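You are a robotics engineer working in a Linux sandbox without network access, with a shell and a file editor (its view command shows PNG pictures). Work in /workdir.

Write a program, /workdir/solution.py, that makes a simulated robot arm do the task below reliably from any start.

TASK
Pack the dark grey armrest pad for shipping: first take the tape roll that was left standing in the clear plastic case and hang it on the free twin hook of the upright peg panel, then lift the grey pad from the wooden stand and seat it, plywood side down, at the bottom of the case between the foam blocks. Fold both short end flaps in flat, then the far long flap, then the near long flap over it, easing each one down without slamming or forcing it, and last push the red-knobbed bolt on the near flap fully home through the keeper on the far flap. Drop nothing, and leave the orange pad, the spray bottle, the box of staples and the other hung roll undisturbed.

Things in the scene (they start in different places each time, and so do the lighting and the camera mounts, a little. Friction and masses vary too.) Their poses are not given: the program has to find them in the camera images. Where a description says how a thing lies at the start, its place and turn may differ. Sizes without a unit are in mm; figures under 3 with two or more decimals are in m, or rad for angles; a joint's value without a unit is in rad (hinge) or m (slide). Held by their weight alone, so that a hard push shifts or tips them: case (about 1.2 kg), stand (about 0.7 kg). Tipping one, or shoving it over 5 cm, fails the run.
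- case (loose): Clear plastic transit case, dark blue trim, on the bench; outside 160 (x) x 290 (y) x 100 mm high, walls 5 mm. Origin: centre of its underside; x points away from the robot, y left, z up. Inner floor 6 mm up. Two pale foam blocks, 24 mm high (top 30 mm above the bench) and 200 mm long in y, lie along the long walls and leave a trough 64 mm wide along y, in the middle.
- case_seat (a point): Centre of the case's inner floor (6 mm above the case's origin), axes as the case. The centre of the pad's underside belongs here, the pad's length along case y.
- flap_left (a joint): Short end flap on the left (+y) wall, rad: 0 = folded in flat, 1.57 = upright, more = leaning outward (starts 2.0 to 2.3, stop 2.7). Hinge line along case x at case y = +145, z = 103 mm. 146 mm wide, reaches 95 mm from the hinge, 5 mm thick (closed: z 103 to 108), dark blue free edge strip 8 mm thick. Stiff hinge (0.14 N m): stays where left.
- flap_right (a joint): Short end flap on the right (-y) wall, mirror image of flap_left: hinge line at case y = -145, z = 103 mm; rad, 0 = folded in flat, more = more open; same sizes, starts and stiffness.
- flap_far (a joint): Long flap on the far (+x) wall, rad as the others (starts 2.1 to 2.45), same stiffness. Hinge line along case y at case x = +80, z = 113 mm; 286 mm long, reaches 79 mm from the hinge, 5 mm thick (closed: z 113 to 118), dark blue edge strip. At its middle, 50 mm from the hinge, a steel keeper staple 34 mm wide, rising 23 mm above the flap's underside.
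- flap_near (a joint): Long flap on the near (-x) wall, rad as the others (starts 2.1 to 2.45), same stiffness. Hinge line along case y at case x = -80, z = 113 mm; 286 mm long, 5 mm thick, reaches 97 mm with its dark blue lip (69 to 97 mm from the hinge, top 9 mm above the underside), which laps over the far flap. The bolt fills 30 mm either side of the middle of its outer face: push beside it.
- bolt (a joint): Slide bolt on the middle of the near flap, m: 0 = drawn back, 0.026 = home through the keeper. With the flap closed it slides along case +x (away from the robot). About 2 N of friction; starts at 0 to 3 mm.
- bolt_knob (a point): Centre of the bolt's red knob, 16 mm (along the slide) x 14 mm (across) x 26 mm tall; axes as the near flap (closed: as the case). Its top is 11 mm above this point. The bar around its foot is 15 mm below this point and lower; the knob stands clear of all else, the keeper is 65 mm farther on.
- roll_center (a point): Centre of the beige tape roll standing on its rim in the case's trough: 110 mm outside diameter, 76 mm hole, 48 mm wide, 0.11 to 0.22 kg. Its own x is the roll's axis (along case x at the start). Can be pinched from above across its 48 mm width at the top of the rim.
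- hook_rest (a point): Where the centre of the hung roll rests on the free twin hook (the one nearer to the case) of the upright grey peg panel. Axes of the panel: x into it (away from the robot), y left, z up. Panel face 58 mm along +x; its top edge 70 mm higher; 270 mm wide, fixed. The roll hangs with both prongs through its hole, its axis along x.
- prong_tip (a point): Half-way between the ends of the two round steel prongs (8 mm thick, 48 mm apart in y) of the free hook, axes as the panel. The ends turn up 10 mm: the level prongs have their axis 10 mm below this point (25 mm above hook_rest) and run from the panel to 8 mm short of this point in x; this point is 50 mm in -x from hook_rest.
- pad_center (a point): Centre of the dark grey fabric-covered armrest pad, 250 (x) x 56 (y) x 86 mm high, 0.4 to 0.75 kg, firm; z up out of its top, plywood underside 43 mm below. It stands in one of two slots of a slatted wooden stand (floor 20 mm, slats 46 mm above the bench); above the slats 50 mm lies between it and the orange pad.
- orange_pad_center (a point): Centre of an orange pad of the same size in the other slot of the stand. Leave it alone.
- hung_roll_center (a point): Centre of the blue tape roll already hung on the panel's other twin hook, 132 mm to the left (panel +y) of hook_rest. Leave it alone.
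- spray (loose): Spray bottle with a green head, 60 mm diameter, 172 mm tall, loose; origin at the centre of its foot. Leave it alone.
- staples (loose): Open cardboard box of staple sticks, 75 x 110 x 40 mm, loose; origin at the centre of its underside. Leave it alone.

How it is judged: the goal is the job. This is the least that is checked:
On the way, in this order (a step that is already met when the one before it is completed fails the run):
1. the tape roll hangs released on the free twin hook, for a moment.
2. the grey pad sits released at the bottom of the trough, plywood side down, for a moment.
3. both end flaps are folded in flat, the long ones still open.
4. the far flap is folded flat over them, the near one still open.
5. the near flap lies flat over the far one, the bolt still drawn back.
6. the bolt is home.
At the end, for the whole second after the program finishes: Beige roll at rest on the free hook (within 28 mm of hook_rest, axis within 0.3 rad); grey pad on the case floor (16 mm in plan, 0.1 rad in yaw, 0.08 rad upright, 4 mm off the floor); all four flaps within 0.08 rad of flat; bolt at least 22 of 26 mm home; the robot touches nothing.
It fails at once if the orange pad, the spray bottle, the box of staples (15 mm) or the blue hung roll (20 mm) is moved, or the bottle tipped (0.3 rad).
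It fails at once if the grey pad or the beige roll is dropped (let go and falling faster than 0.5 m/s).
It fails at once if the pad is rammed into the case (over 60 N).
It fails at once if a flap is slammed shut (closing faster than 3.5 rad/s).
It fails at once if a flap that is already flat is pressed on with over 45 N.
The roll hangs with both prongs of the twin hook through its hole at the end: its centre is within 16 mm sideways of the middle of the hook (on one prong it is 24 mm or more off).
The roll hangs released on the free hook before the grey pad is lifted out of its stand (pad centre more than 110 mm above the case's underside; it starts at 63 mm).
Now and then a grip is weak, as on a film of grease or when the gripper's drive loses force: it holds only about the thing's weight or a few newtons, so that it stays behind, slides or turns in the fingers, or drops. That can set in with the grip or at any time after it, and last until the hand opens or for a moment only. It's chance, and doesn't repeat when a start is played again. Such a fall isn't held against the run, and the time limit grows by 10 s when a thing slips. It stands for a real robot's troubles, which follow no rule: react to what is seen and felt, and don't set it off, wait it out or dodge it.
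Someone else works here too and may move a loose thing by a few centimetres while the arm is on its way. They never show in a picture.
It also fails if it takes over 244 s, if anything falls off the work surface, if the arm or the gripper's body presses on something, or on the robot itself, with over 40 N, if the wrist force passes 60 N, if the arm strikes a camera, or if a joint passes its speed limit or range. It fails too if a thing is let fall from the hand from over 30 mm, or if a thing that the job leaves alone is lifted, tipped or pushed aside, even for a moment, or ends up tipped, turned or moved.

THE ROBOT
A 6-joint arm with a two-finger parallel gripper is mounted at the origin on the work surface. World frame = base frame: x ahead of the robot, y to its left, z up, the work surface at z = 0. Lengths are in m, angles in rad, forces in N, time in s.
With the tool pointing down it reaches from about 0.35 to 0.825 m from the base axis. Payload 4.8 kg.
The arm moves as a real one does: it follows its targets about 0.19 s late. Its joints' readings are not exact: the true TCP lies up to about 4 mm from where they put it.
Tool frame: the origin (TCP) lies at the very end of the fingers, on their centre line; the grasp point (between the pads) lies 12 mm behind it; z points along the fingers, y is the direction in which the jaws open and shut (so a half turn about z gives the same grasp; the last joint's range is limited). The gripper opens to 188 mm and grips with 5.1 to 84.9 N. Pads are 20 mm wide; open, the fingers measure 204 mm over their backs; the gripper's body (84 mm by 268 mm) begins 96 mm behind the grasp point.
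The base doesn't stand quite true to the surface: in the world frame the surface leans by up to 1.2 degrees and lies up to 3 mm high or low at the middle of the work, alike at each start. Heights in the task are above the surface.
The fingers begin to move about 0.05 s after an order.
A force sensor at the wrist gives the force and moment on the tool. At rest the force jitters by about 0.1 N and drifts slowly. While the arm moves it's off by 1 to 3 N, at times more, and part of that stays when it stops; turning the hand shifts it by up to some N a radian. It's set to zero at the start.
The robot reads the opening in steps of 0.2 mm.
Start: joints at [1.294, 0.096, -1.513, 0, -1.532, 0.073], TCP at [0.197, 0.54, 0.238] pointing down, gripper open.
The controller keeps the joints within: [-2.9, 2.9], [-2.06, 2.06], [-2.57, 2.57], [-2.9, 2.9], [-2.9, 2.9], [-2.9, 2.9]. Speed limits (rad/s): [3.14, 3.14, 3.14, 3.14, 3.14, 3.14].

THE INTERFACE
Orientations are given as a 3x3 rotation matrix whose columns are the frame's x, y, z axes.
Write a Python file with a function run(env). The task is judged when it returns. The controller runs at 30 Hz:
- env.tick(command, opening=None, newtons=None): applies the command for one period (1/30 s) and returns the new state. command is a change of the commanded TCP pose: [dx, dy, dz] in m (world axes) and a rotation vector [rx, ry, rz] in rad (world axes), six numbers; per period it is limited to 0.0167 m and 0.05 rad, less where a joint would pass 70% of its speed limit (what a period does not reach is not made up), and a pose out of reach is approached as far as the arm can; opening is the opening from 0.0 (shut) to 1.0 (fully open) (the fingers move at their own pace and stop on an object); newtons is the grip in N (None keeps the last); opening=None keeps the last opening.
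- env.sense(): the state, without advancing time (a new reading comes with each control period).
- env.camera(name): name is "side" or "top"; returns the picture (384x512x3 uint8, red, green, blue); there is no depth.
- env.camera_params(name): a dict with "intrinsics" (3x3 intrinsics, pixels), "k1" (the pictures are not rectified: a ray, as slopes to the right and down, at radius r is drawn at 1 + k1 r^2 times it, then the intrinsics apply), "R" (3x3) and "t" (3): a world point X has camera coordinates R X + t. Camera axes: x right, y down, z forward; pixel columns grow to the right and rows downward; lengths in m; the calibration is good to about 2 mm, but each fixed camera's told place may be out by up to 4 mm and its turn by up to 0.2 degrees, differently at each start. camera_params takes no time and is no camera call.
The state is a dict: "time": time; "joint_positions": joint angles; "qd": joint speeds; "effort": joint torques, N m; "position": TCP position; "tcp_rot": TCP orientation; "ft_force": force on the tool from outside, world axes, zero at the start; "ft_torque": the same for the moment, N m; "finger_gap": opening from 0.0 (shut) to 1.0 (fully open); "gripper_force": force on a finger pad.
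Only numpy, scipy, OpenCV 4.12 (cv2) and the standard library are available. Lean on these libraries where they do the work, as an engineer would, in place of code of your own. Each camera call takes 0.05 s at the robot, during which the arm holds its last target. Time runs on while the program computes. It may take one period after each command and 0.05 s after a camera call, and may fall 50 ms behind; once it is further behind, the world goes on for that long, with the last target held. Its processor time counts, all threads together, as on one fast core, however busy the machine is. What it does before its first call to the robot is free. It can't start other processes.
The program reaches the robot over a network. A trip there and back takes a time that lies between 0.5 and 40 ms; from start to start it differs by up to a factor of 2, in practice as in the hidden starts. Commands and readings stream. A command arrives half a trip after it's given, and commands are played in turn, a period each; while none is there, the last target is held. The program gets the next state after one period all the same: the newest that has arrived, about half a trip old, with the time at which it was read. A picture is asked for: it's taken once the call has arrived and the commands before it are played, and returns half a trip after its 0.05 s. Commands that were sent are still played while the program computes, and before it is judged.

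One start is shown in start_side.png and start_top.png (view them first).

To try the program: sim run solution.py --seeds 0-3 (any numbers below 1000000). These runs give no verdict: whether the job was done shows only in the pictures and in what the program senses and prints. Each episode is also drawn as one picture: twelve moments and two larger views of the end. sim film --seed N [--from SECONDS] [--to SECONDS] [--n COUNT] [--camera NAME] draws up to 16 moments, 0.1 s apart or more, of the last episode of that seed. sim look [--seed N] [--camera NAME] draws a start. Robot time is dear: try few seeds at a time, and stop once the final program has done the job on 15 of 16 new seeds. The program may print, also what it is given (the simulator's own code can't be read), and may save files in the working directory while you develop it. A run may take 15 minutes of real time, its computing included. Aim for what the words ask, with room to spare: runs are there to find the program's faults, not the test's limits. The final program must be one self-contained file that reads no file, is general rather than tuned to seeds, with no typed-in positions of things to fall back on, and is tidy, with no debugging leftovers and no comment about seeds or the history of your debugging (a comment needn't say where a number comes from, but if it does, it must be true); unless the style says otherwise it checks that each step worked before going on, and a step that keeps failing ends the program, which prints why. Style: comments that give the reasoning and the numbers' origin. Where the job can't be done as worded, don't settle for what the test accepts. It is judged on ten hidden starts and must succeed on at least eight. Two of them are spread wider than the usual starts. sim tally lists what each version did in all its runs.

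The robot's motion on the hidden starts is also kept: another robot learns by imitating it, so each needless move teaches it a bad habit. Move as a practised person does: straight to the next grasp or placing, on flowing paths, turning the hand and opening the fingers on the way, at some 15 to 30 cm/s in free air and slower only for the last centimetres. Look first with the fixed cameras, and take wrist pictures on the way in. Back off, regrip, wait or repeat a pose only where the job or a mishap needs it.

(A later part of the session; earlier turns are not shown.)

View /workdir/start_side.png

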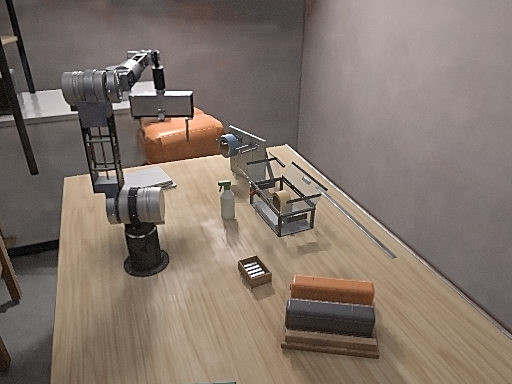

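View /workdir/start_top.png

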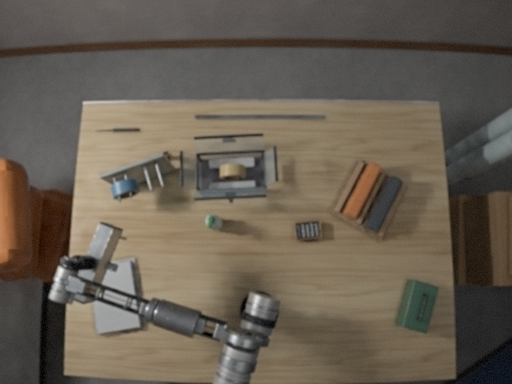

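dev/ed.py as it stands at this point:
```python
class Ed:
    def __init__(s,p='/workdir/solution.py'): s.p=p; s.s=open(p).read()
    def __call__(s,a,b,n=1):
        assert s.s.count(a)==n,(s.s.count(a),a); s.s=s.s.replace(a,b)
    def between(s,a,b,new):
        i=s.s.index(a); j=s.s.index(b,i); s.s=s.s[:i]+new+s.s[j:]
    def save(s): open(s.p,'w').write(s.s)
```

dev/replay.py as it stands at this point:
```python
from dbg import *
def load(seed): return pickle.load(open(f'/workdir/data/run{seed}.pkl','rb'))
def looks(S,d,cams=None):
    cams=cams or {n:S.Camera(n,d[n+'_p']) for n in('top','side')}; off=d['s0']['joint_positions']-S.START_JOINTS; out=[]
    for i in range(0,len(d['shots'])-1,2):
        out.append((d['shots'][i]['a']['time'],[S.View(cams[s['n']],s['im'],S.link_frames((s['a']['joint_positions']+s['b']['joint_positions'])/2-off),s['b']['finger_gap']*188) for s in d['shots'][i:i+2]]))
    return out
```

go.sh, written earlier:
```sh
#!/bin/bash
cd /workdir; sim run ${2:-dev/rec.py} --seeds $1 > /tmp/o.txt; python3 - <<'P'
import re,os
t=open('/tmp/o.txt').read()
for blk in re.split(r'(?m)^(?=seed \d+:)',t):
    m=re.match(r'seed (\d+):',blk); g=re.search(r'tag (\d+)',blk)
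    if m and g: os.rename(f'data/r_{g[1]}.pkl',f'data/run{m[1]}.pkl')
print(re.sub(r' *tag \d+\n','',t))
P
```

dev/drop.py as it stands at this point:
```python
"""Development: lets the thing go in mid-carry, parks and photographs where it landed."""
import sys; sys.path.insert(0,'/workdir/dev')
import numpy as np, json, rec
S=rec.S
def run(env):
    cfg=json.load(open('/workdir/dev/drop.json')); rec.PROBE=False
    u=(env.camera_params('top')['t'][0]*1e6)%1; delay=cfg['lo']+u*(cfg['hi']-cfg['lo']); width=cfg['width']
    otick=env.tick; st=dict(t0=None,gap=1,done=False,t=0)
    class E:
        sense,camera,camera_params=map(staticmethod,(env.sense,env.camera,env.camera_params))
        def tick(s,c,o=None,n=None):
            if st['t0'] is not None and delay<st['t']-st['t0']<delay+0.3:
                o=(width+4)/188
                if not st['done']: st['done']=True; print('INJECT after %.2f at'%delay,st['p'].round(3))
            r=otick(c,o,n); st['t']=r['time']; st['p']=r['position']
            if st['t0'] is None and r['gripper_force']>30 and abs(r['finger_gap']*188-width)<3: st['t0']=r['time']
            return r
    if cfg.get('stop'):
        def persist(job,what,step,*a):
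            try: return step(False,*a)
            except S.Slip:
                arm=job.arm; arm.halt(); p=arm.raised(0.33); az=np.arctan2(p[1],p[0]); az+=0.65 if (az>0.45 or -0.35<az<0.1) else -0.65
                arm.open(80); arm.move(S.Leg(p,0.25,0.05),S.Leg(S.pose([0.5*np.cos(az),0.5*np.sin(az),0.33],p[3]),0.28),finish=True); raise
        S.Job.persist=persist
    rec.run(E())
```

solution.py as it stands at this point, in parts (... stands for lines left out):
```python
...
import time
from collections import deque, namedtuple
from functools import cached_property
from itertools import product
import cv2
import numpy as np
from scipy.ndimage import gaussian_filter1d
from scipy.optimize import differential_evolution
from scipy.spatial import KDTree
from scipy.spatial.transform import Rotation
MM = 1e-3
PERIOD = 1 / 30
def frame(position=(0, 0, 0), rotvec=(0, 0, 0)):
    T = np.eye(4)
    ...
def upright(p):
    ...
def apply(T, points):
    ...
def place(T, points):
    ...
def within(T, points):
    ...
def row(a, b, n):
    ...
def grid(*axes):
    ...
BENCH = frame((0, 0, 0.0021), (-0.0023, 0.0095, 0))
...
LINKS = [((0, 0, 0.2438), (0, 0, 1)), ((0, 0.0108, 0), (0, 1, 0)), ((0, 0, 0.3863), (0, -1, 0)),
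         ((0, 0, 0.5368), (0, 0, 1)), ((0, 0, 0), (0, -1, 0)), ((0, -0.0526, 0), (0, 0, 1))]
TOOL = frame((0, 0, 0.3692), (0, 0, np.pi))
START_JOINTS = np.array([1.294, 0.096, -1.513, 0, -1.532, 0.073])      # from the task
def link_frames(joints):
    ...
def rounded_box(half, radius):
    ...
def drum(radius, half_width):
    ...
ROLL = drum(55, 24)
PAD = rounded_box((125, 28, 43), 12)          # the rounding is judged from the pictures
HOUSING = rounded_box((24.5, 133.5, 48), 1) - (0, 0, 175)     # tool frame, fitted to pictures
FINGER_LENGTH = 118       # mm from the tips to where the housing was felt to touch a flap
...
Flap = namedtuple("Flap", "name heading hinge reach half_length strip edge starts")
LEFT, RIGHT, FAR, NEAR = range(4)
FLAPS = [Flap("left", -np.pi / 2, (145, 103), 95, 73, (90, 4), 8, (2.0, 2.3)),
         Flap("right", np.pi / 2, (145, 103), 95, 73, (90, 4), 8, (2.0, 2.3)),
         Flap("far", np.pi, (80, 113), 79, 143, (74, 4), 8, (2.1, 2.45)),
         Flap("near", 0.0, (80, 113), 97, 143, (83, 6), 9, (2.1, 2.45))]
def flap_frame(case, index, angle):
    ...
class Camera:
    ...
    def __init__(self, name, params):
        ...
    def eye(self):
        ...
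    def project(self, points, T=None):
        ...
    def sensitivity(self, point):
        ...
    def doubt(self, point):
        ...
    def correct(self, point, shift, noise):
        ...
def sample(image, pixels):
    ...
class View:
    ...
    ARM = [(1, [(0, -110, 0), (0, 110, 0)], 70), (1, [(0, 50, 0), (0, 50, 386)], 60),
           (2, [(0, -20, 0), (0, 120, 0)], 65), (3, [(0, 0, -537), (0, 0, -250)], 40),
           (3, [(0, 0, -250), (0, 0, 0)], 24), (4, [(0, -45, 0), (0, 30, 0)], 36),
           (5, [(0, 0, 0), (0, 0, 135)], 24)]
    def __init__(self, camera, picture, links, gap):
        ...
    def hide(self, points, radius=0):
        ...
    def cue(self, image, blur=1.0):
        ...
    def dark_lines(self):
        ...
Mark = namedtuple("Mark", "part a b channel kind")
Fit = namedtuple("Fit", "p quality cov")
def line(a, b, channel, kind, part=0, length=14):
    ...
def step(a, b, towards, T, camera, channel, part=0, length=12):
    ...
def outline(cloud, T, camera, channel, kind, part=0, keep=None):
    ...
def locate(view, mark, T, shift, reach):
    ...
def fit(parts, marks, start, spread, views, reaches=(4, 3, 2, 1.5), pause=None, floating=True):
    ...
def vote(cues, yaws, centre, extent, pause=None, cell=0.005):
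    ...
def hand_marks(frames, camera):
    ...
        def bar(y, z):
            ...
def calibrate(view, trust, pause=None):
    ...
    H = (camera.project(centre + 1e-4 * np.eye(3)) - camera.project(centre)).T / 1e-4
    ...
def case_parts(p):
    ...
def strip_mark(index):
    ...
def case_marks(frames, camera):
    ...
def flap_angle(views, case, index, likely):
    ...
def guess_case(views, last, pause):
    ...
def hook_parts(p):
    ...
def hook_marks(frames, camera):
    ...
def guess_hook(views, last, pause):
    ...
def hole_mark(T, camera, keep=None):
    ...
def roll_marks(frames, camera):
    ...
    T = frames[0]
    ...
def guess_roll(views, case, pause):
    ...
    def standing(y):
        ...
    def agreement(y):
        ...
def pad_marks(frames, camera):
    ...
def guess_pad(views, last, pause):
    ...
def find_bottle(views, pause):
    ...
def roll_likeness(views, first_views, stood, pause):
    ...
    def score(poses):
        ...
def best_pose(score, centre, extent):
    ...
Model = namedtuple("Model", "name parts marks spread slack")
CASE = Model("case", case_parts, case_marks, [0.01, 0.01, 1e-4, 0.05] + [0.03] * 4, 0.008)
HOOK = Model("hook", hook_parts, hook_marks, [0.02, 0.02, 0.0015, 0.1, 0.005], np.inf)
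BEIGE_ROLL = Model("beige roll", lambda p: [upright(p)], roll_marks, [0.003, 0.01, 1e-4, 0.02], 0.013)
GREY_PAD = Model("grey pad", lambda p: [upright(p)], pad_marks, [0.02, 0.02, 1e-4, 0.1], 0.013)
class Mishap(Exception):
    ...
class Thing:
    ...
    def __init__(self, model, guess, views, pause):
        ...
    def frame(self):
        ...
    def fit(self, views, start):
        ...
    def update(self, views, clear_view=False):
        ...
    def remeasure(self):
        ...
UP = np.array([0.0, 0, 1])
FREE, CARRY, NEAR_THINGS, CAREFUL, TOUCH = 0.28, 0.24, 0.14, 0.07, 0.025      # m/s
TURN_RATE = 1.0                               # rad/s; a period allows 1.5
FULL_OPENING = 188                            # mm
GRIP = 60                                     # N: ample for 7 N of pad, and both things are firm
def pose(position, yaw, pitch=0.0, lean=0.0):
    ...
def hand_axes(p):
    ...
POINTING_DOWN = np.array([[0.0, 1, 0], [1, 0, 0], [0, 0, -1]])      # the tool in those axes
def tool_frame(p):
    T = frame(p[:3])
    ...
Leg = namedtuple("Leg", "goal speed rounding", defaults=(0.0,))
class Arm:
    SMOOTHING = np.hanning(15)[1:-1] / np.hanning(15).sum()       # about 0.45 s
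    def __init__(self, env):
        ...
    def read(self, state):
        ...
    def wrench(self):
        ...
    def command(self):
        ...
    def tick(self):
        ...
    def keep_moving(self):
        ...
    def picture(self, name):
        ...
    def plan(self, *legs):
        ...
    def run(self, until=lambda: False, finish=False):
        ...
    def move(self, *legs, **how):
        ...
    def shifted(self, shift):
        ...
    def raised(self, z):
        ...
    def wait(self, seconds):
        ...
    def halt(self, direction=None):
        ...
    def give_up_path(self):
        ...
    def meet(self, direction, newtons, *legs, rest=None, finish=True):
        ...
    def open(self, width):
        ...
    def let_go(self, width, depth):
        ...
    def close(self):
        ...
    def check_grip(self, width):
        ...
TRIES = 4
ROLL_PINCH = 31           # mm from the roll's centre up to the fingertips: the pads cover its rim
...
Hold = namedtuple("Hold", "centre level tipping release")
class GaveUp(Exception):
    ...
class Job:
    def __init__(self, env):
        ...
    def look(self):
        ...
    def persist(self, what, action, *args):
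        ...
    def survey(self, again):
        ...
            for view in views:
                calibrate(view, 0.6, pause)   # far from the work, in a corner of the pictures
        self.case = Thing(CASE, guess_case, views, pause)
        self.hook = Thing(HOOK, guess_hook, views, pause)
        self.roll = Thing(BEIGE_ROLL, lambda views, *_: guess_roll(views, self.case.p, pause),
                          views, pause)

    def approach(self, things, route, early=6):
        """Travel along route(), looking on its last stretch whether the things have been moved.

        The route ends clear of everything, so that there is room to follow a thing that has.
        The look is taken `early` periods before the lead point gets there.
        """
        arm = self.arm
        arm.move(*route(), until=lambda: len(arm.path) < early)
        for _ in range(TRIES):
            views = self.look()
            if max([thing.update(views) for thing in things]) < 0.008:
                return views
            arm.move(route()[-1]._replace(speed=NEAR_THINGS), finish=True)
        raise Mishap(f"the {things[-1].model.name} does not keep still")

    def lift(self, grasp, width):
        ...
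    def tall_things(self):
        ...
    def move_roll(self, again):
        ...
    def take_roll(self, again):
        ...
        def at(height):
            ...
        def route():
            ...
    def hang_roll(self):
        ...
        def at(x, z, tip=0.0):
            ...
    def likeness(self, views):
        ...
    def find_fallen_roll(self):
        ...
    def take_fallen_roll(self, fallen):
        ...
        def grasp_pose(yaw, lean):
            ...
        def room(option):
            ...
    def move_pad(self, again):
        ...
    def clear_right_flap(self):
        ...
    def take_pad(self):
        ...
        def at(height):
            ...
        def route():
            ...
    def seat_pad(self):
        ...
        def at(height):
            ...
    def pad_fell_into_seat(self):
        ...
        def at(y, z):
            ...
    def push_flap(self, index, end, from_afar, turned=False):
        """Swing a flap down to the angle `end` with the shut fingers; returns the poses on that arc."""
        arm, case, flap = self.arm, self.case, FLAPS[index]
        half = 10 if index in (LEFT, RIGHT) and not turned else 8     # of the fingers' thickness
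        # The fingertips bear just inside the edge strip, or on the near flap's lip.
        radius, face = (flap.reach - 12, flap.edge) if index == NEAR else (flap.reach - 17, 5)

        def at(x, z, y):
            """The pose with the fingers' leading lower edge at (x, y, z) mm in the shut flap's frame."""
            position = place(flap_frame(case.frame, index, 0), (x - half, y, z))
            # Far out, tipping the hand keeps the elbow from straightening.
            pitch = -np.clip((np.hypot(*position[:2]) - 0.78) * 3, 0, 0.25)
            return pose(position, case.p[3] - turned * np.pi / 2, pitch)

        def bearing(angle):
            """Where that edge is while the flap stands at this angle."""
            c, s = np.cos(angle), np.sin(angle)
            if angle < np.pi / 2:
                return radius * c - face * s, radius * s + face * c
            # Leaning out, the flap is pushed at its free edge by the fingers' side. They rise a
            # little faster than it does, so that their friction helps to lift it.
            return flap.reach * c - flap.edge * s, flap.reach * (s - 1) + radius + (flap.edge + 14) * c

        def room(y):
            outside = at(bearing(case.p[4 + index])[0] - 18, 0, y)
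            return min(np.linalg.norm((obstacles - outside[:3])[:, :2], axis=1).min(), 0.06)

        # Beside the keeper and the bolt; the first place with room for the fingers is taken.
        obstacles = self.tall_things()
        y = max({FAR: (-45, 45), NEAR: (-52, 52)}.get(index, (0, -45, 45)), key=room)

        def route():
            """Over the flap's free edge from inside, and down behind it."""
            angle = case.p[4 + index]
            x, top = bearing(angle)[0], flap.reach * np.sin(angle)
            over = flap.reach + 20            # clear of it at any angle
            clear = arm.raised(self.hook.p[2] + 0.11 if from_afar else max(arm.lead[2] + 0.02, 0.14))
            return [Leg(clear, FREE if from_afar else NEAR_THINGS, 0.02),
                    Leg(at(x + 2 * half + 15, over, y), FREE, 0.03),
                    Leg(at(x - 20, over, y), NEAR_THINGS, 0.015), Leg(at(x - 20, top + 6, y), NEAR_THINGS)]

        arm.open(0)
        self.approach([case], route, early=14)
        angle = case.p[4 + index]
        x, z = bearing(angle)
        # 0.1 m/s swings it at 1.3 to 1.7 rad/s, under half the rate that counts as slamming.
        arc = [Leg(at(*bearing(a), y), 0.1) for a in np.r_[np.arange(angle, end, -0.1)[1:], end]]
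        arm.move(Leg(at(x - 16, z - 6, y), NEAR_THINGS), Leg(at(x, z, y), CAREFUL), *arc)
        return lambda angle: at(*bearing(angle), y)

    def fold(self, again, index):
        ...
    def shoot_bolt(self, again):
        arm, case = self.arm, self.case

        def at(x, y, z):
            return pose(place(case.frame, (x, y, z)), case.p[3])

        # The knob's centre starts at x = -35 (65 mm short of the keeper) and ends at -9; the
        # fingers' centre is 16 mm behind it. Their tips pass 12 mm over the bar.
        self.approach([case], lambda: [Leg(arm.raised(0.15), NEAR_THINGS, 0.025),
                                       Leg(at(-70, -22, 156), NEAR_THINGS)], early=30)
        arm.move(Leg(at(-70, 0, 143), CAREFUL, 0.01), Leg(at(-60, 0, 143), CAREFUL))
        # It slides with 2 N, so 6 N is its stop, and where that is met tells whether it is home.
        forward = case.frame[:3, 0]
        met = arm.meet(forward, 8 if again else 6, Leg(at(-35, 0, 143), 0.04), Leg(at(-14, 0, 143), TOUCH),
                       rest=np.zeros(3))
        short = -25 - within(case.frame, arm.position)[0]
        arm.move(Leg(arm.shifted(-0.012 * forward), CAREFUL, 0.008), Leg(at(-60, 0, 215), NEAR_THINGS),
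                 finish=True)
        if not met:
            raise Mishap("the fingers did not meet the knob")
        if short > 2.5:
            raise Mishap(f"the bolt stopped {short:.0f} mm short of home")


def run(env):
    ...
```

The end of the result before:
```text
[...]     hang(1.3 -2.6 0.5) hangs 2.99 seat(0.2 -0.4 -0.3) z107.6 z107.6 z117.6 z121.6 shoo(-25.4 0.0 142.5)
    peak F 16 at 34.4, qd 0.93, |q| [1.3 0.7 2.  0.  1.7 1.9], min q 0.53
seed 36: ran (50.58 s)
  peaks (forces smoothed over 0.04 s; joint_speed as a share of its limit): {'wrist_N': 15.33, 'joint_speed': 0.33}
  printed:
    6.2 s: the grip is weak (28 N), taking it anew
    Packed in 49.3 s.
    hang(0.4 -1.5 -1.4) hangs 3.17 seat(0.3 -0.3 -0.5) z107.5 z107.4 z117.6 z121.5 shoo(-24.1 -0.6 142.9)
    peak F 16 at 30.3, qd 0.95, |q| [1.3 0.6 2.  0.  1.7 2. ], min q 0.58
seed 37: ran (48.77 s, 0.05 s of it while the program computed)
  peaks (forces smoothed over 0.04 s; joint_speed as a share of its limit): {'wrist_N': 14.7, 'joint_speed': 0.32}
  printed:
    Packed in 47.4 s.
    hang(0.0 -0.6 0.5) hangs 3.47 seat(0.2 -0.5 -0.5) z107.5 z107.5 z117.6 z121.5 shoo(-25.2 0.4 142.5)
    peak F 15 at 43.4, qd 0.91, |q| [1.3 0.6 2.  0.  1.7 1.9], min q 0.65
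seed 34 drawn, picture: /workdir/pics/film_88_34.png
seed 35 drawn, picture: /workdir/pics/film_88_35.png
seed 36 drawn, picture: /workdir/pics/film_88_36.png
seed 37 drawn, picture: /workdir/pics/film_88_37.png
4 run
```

```bash
cd /workdir/dev && python3 plot.py 36 0 26 >/dev/null; cp /tmp/plot.png /tmp/p1.png; python3 plot.py 34 23 52 > /dev/null
```

View /tmp/p1.png

View /tmp/plot.png

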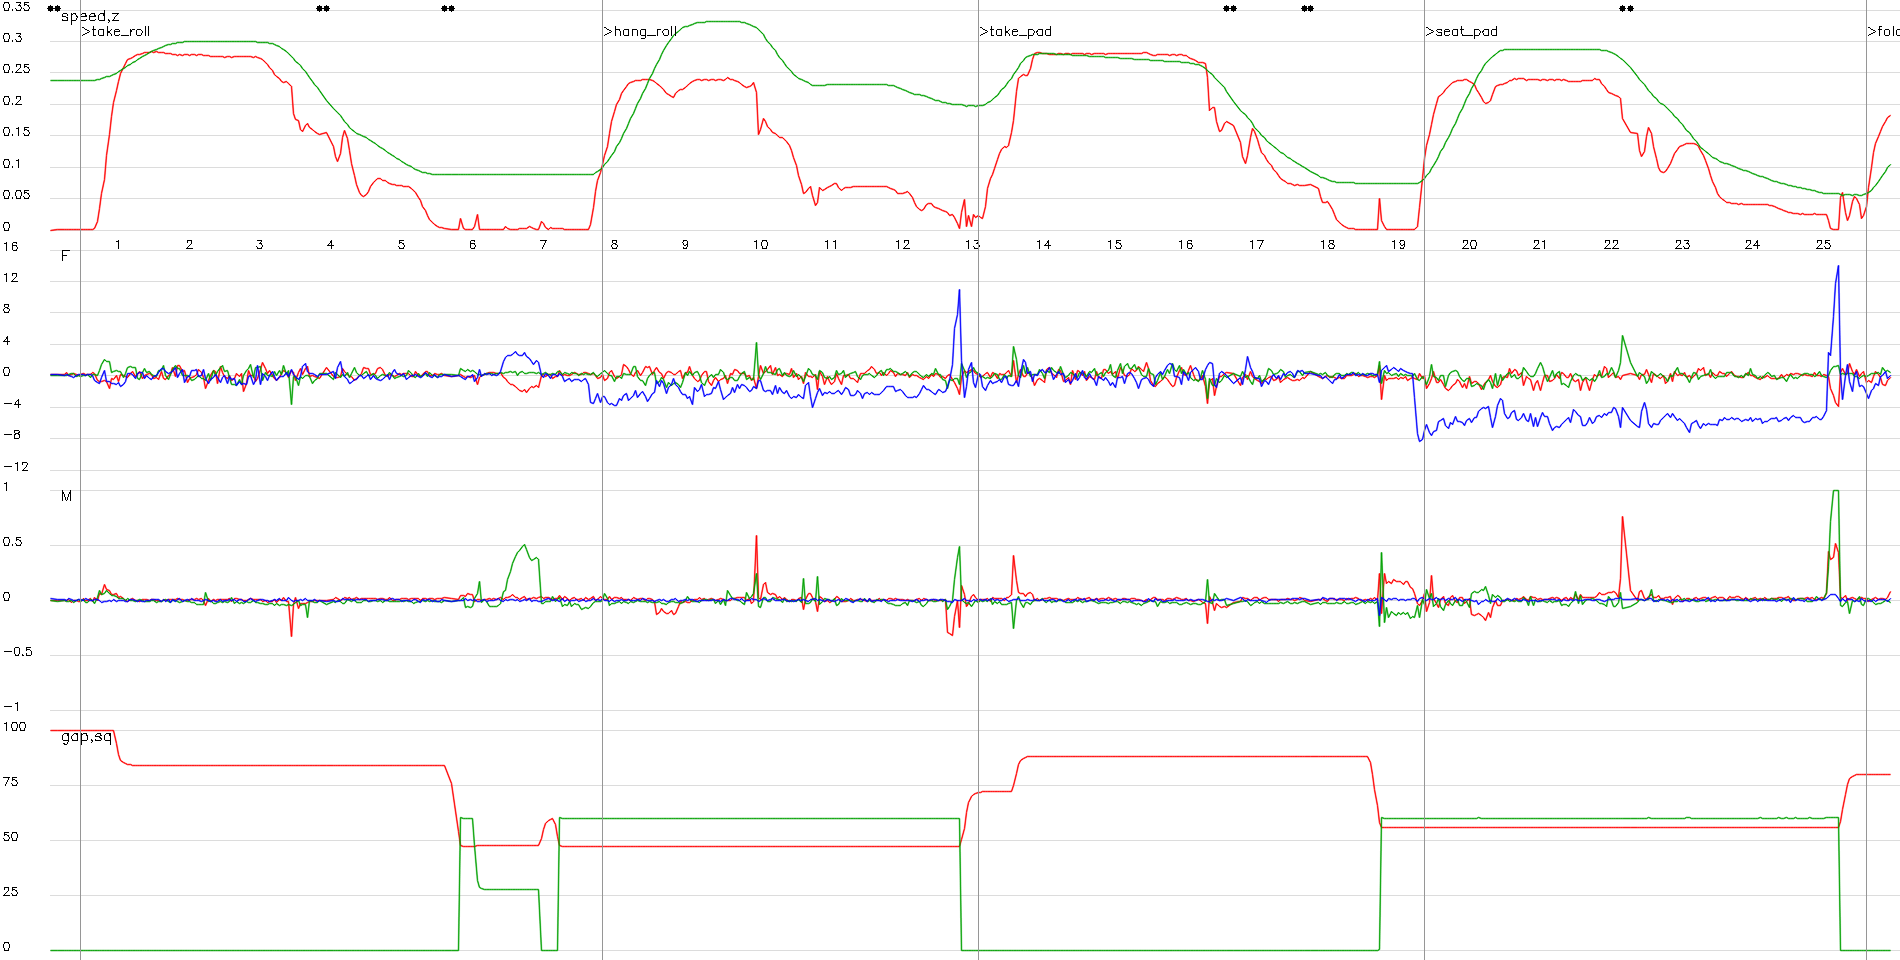

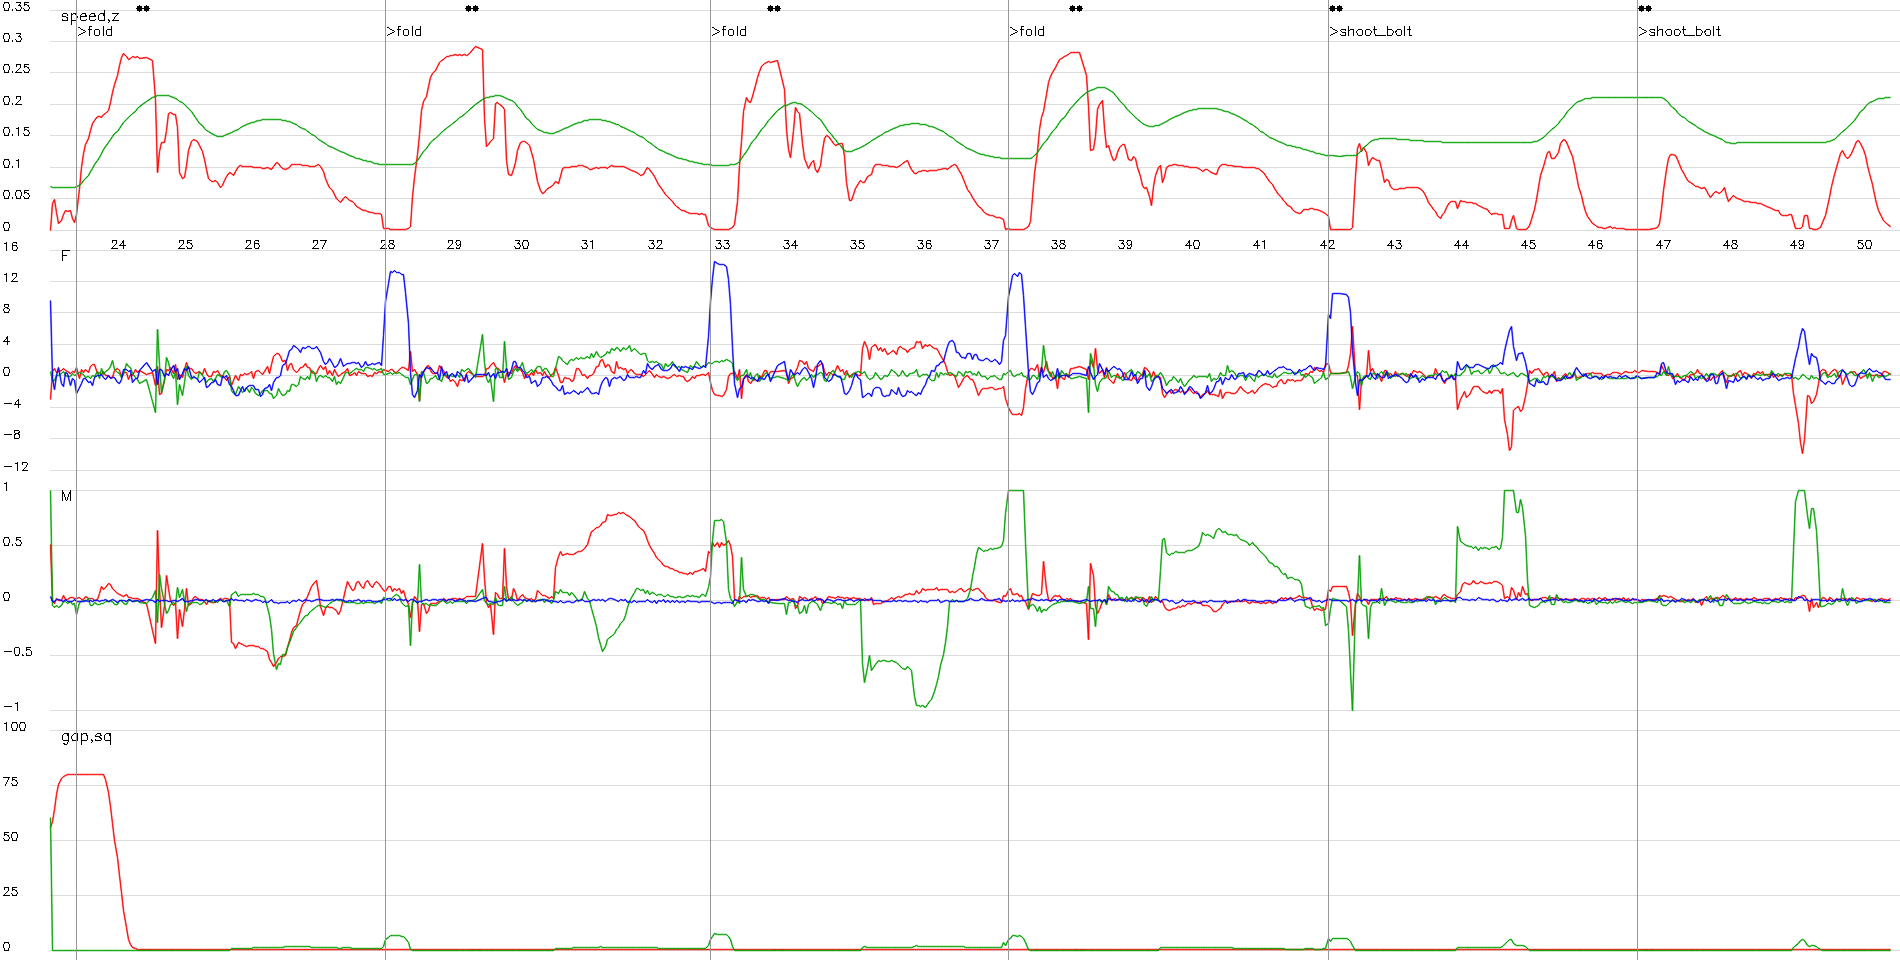

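```bash
cd /workdir/dev && python3 - <<'E'
from ed import Ed
e=Ed()
e("def approach(self, things, route, early=6):","def approach(self, things, route):")
e("""        The route ends clear of everything, so that there is room to follow a thing that has.
        The look is taken `early` periods before the lead point gets there.
""","""        The route ends clear of everything, so that there is room to follow a thing that has.
        The look comes where the hand slows down anyway, as each picture holds it for a moment.
""")
e("len(arm.path) < early)","len(arm.path) < 7)")
e("route, early=14)","route)")
e(", early=30)",")")
e("""        if short > 2.5:
""","""        if short > 5:                         # a bolt that fouls the keeper stops far sooner
""")
e.save()
e=Ed('drop.py')
e.between("    if cfg.get('stop'):","    rec.run(E())",'''    name='seat_pad' if width==48 else 'push_flap'
    def stop(job,*a,**k): raise S.GaveUp('END OF TEST')
    if width==48:
        olift=S.Job.lift
        S.Job.lift=lambda job,g,w: stop(job) if w==56 else olift(job,g,w)
    else: S.Job.fold=stop
''')
e.save()
E
echo '{"lo":0.9,"hi":4.7,"width":48}' > drop.json; cd ..; dev/go.sh 100,102,108,110 dev/drop.py
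```

```text
seed 100: ran (32.83 s, 2.15 s of it while the program computed)
  peaks (forces smoothed over 0.04 s; joint_speed as a share of its limit): {'wrist_N': 10.41, 'joint_speed': 0.44}
  printed:
    INJECT after 3.07 at [0.389 0.339 0.329]
    9.1 s, trying to hang the roll: it slipped out of the fingers
    fallen [0.217 0.356 0.024 0.    1.571]
    hold [ 0.22  0.35  0.3   0.13  0.   -0.95] (-1.5707963267948966, 0, 0.6207963267948966)
    Stopped at 31.5 s: END OF TEST.
    hang(3.0 -5.0 -7.2) hangs 3.22
    peak F 12 at 25.6, qd 1.38, |q| [1.4 0.7 2.2 0.6 2.3 1.4], min q 0.74
seed 102: ran (32.4 s, 1.77 s of it while the program computed)
  peaks (forces smoothed over 0.04 s; joint_speed as a share of its limit): {'wrist_N': 11.42, 'joint_speed': 0.43}
  printed:
    INJECT after 2.71 at [0.484 0.359 0.318]
    8.5 s, trying to hang the roll: it slipped out of the fingers
    fallen [0.34  0.352 0.024 0.    1.571]
    hold [ 0.34  0.34  0.3   0.21  0.   -0.95] (-1.5707963267948966, 0, 0.6207963267948966)
    Stopped at 31.1 s: END OF TEST.
    hang(3.3 -5.0 -3.7) hangs 3.23
    peak F 14 at 25.0, qd 1.36, |q| [1.3 0.7 2.1 0.5 2.2 1.3], min q 0.55
seed 108: ran (21.04 s)
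  peaks (forces smoothed over 0.04 s; joint_speed as a share of its limit): {'wrist_N': 12.27, 'joint_speed': 0.22}
  printed:
    6.1 s: the grip is weak (5 N), taking it anew
    INJECT after 1.27 at [ 0.617 -0.021  0.087]
    Stopped at 19.7 s: END OF TEST.
    hang(0.9 -1.9 -2.1) hangs 3.10
    peak F 14 at 13.8, qd 0.70, |q| [1.3 0.4 1.8 0.  1.7 1.5], min q 0.78
seed 110: ran (20.33 s)
  peaks (forces smoothed over 0.04 s; joint_speed as a share of its limit): {'wrist_N': 9.88, 'joint_speed': 0.25}
  printed:
    6.2 s: the grip is weak (15 N), taking it anew
    INJECT after 0.94 at [ 0.548 -0.099  0.091]
    Stopped at 19.0 s: END OF TEST.
    hang(0.6 -1.2 0.1) hangs 3.15
    peak F 12 at 13.2, qd 0.78, |q| [1.3 0.4 1.8 0.  1.7 1.7], min q 0.62
seed 100 drawn, picture: /workdir/pics/film_92_100.png
seed 102 drawn, picture: /workdir/pics/film_92_102.png
seed 108 drawn, picture: /workdir/pics/film_92_108.png
seed 110 drawn, picture: /workdir/pics/film_92_110.png
4 run
```

View /workdir/pics/film_92_100.png

```bash
cd /workdir; dev/go.sh 104,105,107,109,124,125 dev/drop.py
```

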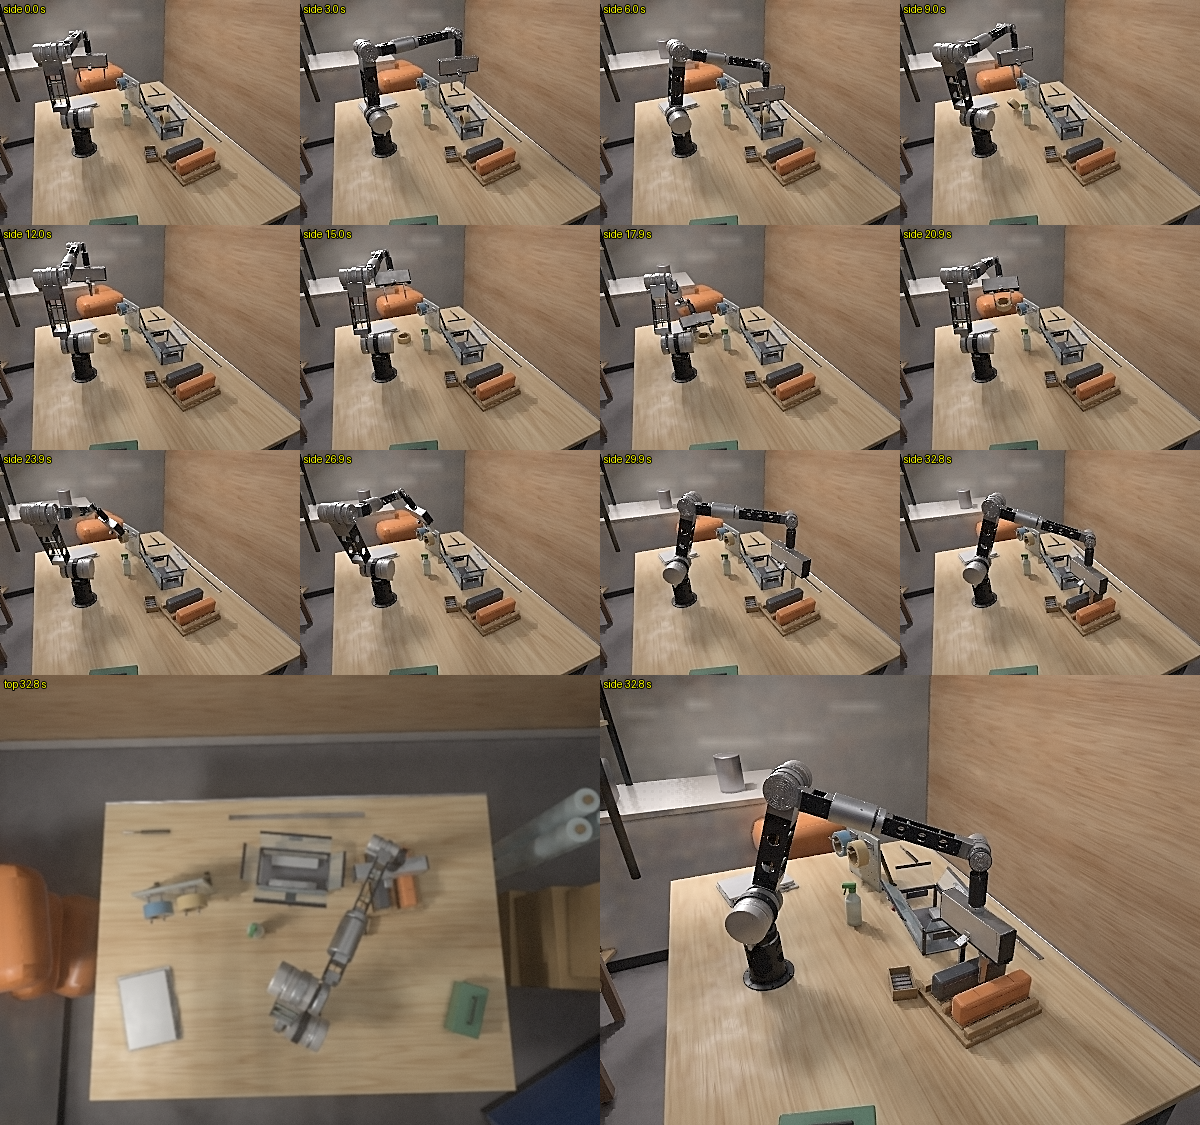

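```text
seed 104: ran (22.86 s, 1.43 s of it while the program computed)
  peaks (forces smoothed over 0.04 s; joint_speed as a share of its limit): {'wrist_N': 24.86, 'joint_speed': 0.33}
  printed:
    INJECT after 4.41 at [0.428 0.344 0.231]
    10.5 s, trying to hang the roll: it slipped out of the fingers
    10.7 s, trying to hang the roll: the hand ran into something
    fallen None
    Stopped at 21.5 s: END OF TEST.
    
    peak F 28 at 10.8, qd 1.04, |q| [1.3 0.5 1.9 0.  1.7 1.4], min q 0.60
seed 105: ran (35.08 s, 2.26 s of it while the program computed)
  peaks (forces smoothed over 0.04 s; joint_speed as a share of its limit): {'wrist_N': 12.48, 'joint_speed': 0.49}
  printed:
    INJECT after 3.93 at [0.488 0.413 0.23 ]
    10.0 s, trying to hang the roll: it slipped out of the fingers
    fallen [0.425 0.357 0.024 0.    1.571]
    hold [ 0.43  0.35  0.3   1.01  0.   -0.95] (-1.5707963267948966, 0, 0.6207963267948966)
    Stopped at 33.8 s: END OF TEST.
    hang(3.1 -3.8 2.3) hangs 3.19
    peak F 15 at 27.9, qd 1.54, |q| [1.3 0.4 2.1 1.  2.  1.4], min q 0.68
seed 107: ran (54.75 s, 5.82 s of it while the program computed)
  peaks (forces smoothed over 0.04 s; joint_speed as a share of its limit): {'wrist_N': 20.1, 'joint_speed': 0.54}
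  printed:
    INJECT after 2.49 at [0.548 0.158 0.33 ]
    8.9 s, trying to hang the roll: it slipped out of the fingers
    fallen [0.573 0.577 0.024 0.    1.571]
    18.0 s, trying to hang the roll: the hand ran into something
    fallen [0.569 0.572 0.024 0.    1.571]
    28.8 s, trying to hang the roll: the hand ran into something
    fallen [0.565 0.567 0.024 0.    1.571]
    hold [ 0.57  0.56  0.3   0.8   0.   -0.95] (-1.5707963267948966, 0, 0.6207963267948966)
    Stopped at 53.4 s: END OF TEST.
    hang(-3.6 -1.7 -2.9) hangs 2.81
    peak F 21 at 18.1, qd 1.65, |q| [1.3 1.1 2.2 0.9 2.3 1.7], min q 0.60
seed 109: ran (32.37 s, 1.78 s of it while the program computed)
  peaks (forces smoothed over 0.04 s; joint_speed as a share of its limit): {'wrist_N': 7.18, 'joint_speed': 0.29}
  printed:
    INJECT after 3.64 at [0.505 0.279 0.273]
    10.4 s, trying to hang the roll: it slipped out of the fingers
    fallen [0.507 0.279 0.055 0.195 0.   ]
    hold [ 0.51  0.28  0.3  -1.38  0.    0.15] (-1.5707963267948966, 0, np.float64(0.15000000000000024))
    Stopped at 31.0 s: END OF TEST.
    hang(0.9 -1.2 0.2) hangs 2.97
    peak F 10 at 25.1, qd 0.91, |q| [1.3 0.4 1.9 0.1 1.7 1.7], min q 0.76
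seed 124: ran (34.82 s, 2.53 s of it while the program computed)
  peaks (forces smoothed over 0.04 s; joint_speed as a share of its limit): {'wrist_N': 10.45, 'joint_speed': 0.51}
  printed:
    INJECT after 3.64 at [0.313 0.283 0.241]
    9.7 s, trying to hang the roll: it slipped out of the fingers
    fallen [0.24  0.26  0.024 0.    1.571]
    hold [ 0.25  0.25  0.3   0.68  0.   -0.95] (-1.5707963267948966, 0, 0.6207963267948966)
    Stopped at 33.5 s: END OF TEST.
    hang(2.4 -2.8 -6.0) hangs 3.07
    peak F 13 at 27.6, qd 1.60, |q| [1.5 0.8 2.4 0.6 2.1 1.5], min q 0.51
seed 125: ran (16.32 s, 1.89 s of it while the program computed)
  peaks (forces smoothed over 0.04 s; joint_speed as a share of its limit): {'wrist_N': 3.61, 'joint_speed': 0.29}
  printed:
    INJECT after 3.12 at [0.552 0.266 0.307]
    9.6 s, trying to hang the roll: it slipped out of the fingers
    fallen [0.442 0.249 0.024 0.    1.571]
    Stopped at 13.1 s: the roll has fallen where the hand has no room to take it.
    
    peak F 5 at 10.9, qd 0.91, |q| [1.3 0.3 1.7 0.  1.7 1.6], min q 0.74
seed 104 drawn, picture: /workdir/pics/film_98_104.png
seed 105 drawn, picture: /workdir/pics/film_98_105.png
seed 107 drawn, picture: /workdir/pics/film_98_107.png
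seed 109 drawn, picture: /workdir/pics/film_98_109.png
seed 124 drawn, picture: /workdir/pics/film_98_124.png
seed 125 drawn, picture: /workdir/pics/film_98_125.png
6 run
```

View /workdir/pics/film_98_107.png

```bash
cd /workdir/dev && cat > t1.py <<'E'
from replay import *
S=module('/workdir/solution.py')
d=load(107); off=d['s0']['joint_positions']-S.START_JOINTS; hk=[e for e in d['ev'] if e[1]=='hook'][-1][2][0]
for l in d['log']:
    if 17.85<l['time']<18.15:
        T=S.link_frames(l['joint_positions']-off)[-1]; F,M=l['ft_force'],l['ft_torque']; o=S.place(T,(0,0,-270)); r=np.cross(F,M)/(F@F)
        print('%.2f'%l['time'],S.within(S.upright(hk),T[:3,3]).round(),F.round(1),S.within(T,o+r).round(),(F@T[:3,:3]/np.linalg.norm(F)).round(2),S.within(S.upright(hk),o+r).round())
L=looks(S,d); ims=[]
for v in L[3][1]:
    c=v.camera.project(S.place(S.upright(hk),(120,100,-80))).astype(int); lo=c-[70,55]; Z=6
    im=cv2.warpAffine(np.ascontiguousarray(v.picture[:,:,::-1]),np.array([[Z,0,-lo[0]*Z],[0,Z,-lo[1]*Z]],float),(140*Z,110*Z),flags=cv2.INTER_CUBIC)
    for p in v.camera.project(S.place(S.upright(hk),S.grid((58,150),(-69,201),(-175,0)))): cv2.circle(im,tuple(((p-lo)*Z).astype(int).tolist()),3,(0,0,255),1)
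    ims.append(im)
sheet(ims,'/tmp/a.png',2)
E
python3 t1.py
```

View /tmp/a.png

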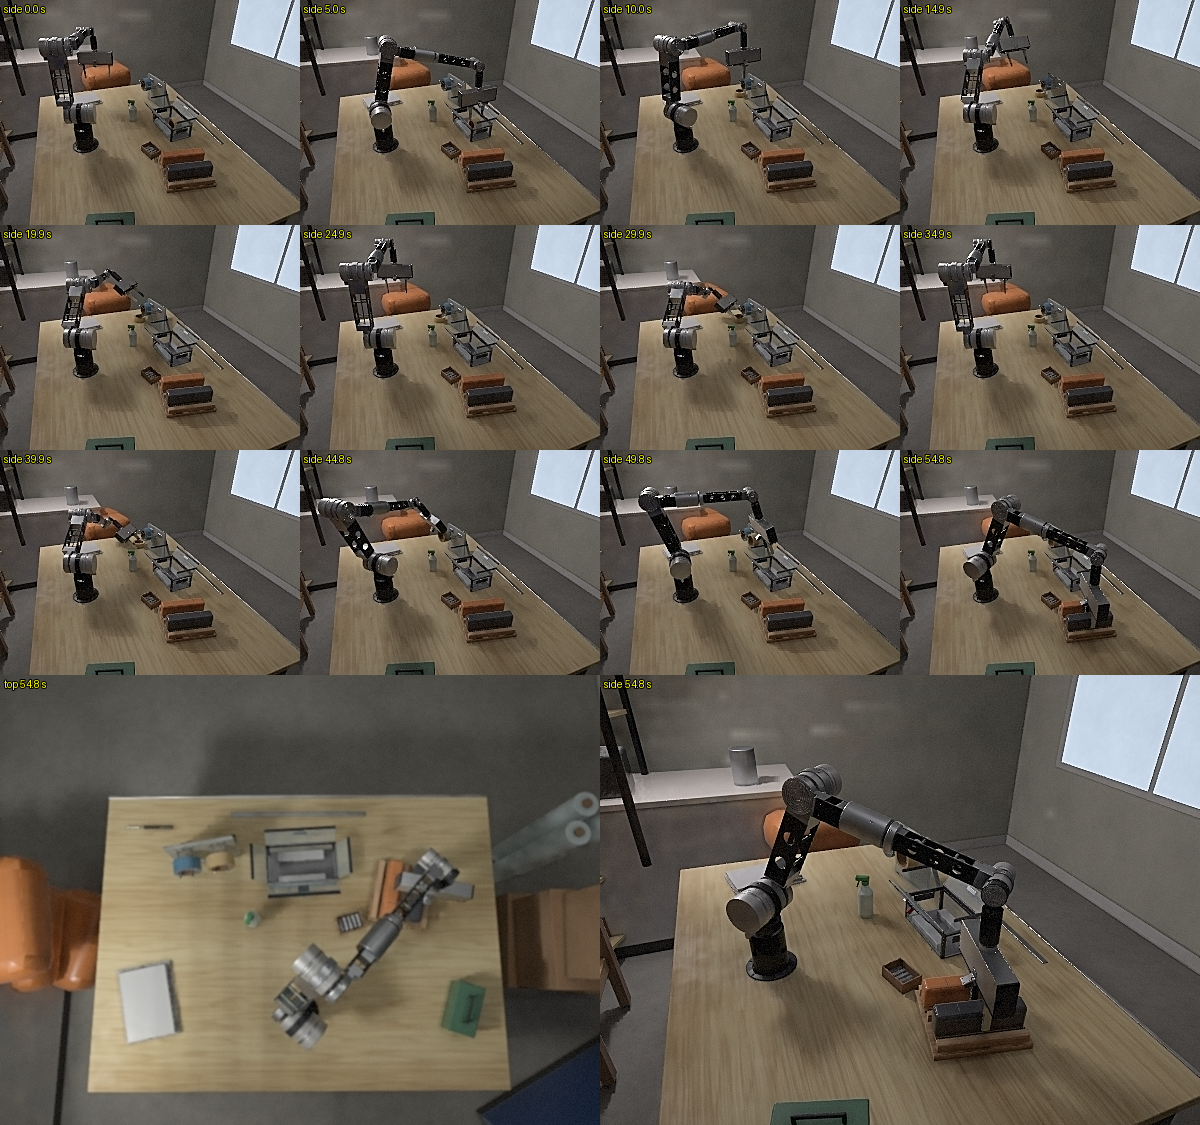

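```text
17.87 [  21.  261. -119.] [-1.1  0.9  3.9] [  14.   87. -283.] [-0.56 -0.03 -0.83] [-46. 504.  37.]
17.90 [  21.  261. -120.] [-0.7  0.1  8.5] [ -48.   53. -215.] [-0.77 -0.04 -0.64] [-22. 410.  46.]
17.93 [  21.  262. -120.] [-0.4  0.  11. ] [ -46.   59. -210.] [-0.8  -0.   -0.61] [-15. 411.  41.]
17.97 [  22.  262. -121.] [-1.4  0.7 11.2] [ -56.   54. -213.] [-0.73 -0.02 -0.68] [-17. 406.  49.]
18.00 [  23.  262. -121.] [-0.2  2.1 15.5] [ -61.   71. -189.] [-0.75  0.11 -0.66] [ 10. 399.  39.]
18.03 [  24.  263. -122.] [-0.8  2.3 17. ] [ -68.   74. -186.] [-0.73  0.09 -0.67] [ 16. 395.  43.]
18.07 [  24.  262. -122.] [-0.6  3.4 19.9] [ -69.   78. -182.] [-0.72  0.13 -0.68] [ 22. 394.  41.]
18.10 [  24.  263. -122.] [-0.3  3.8 19.2] [ -74.   86. -173.] [-0.71  0.16 -0.68] [ 34. 390.  40.]
18.13 [  24.  262. -122.] [-1.1  4.1 20.6] [ -70.   80. -186.] [-0.7   0.13 -0.7 ] [ 20. 397.  44.]
```

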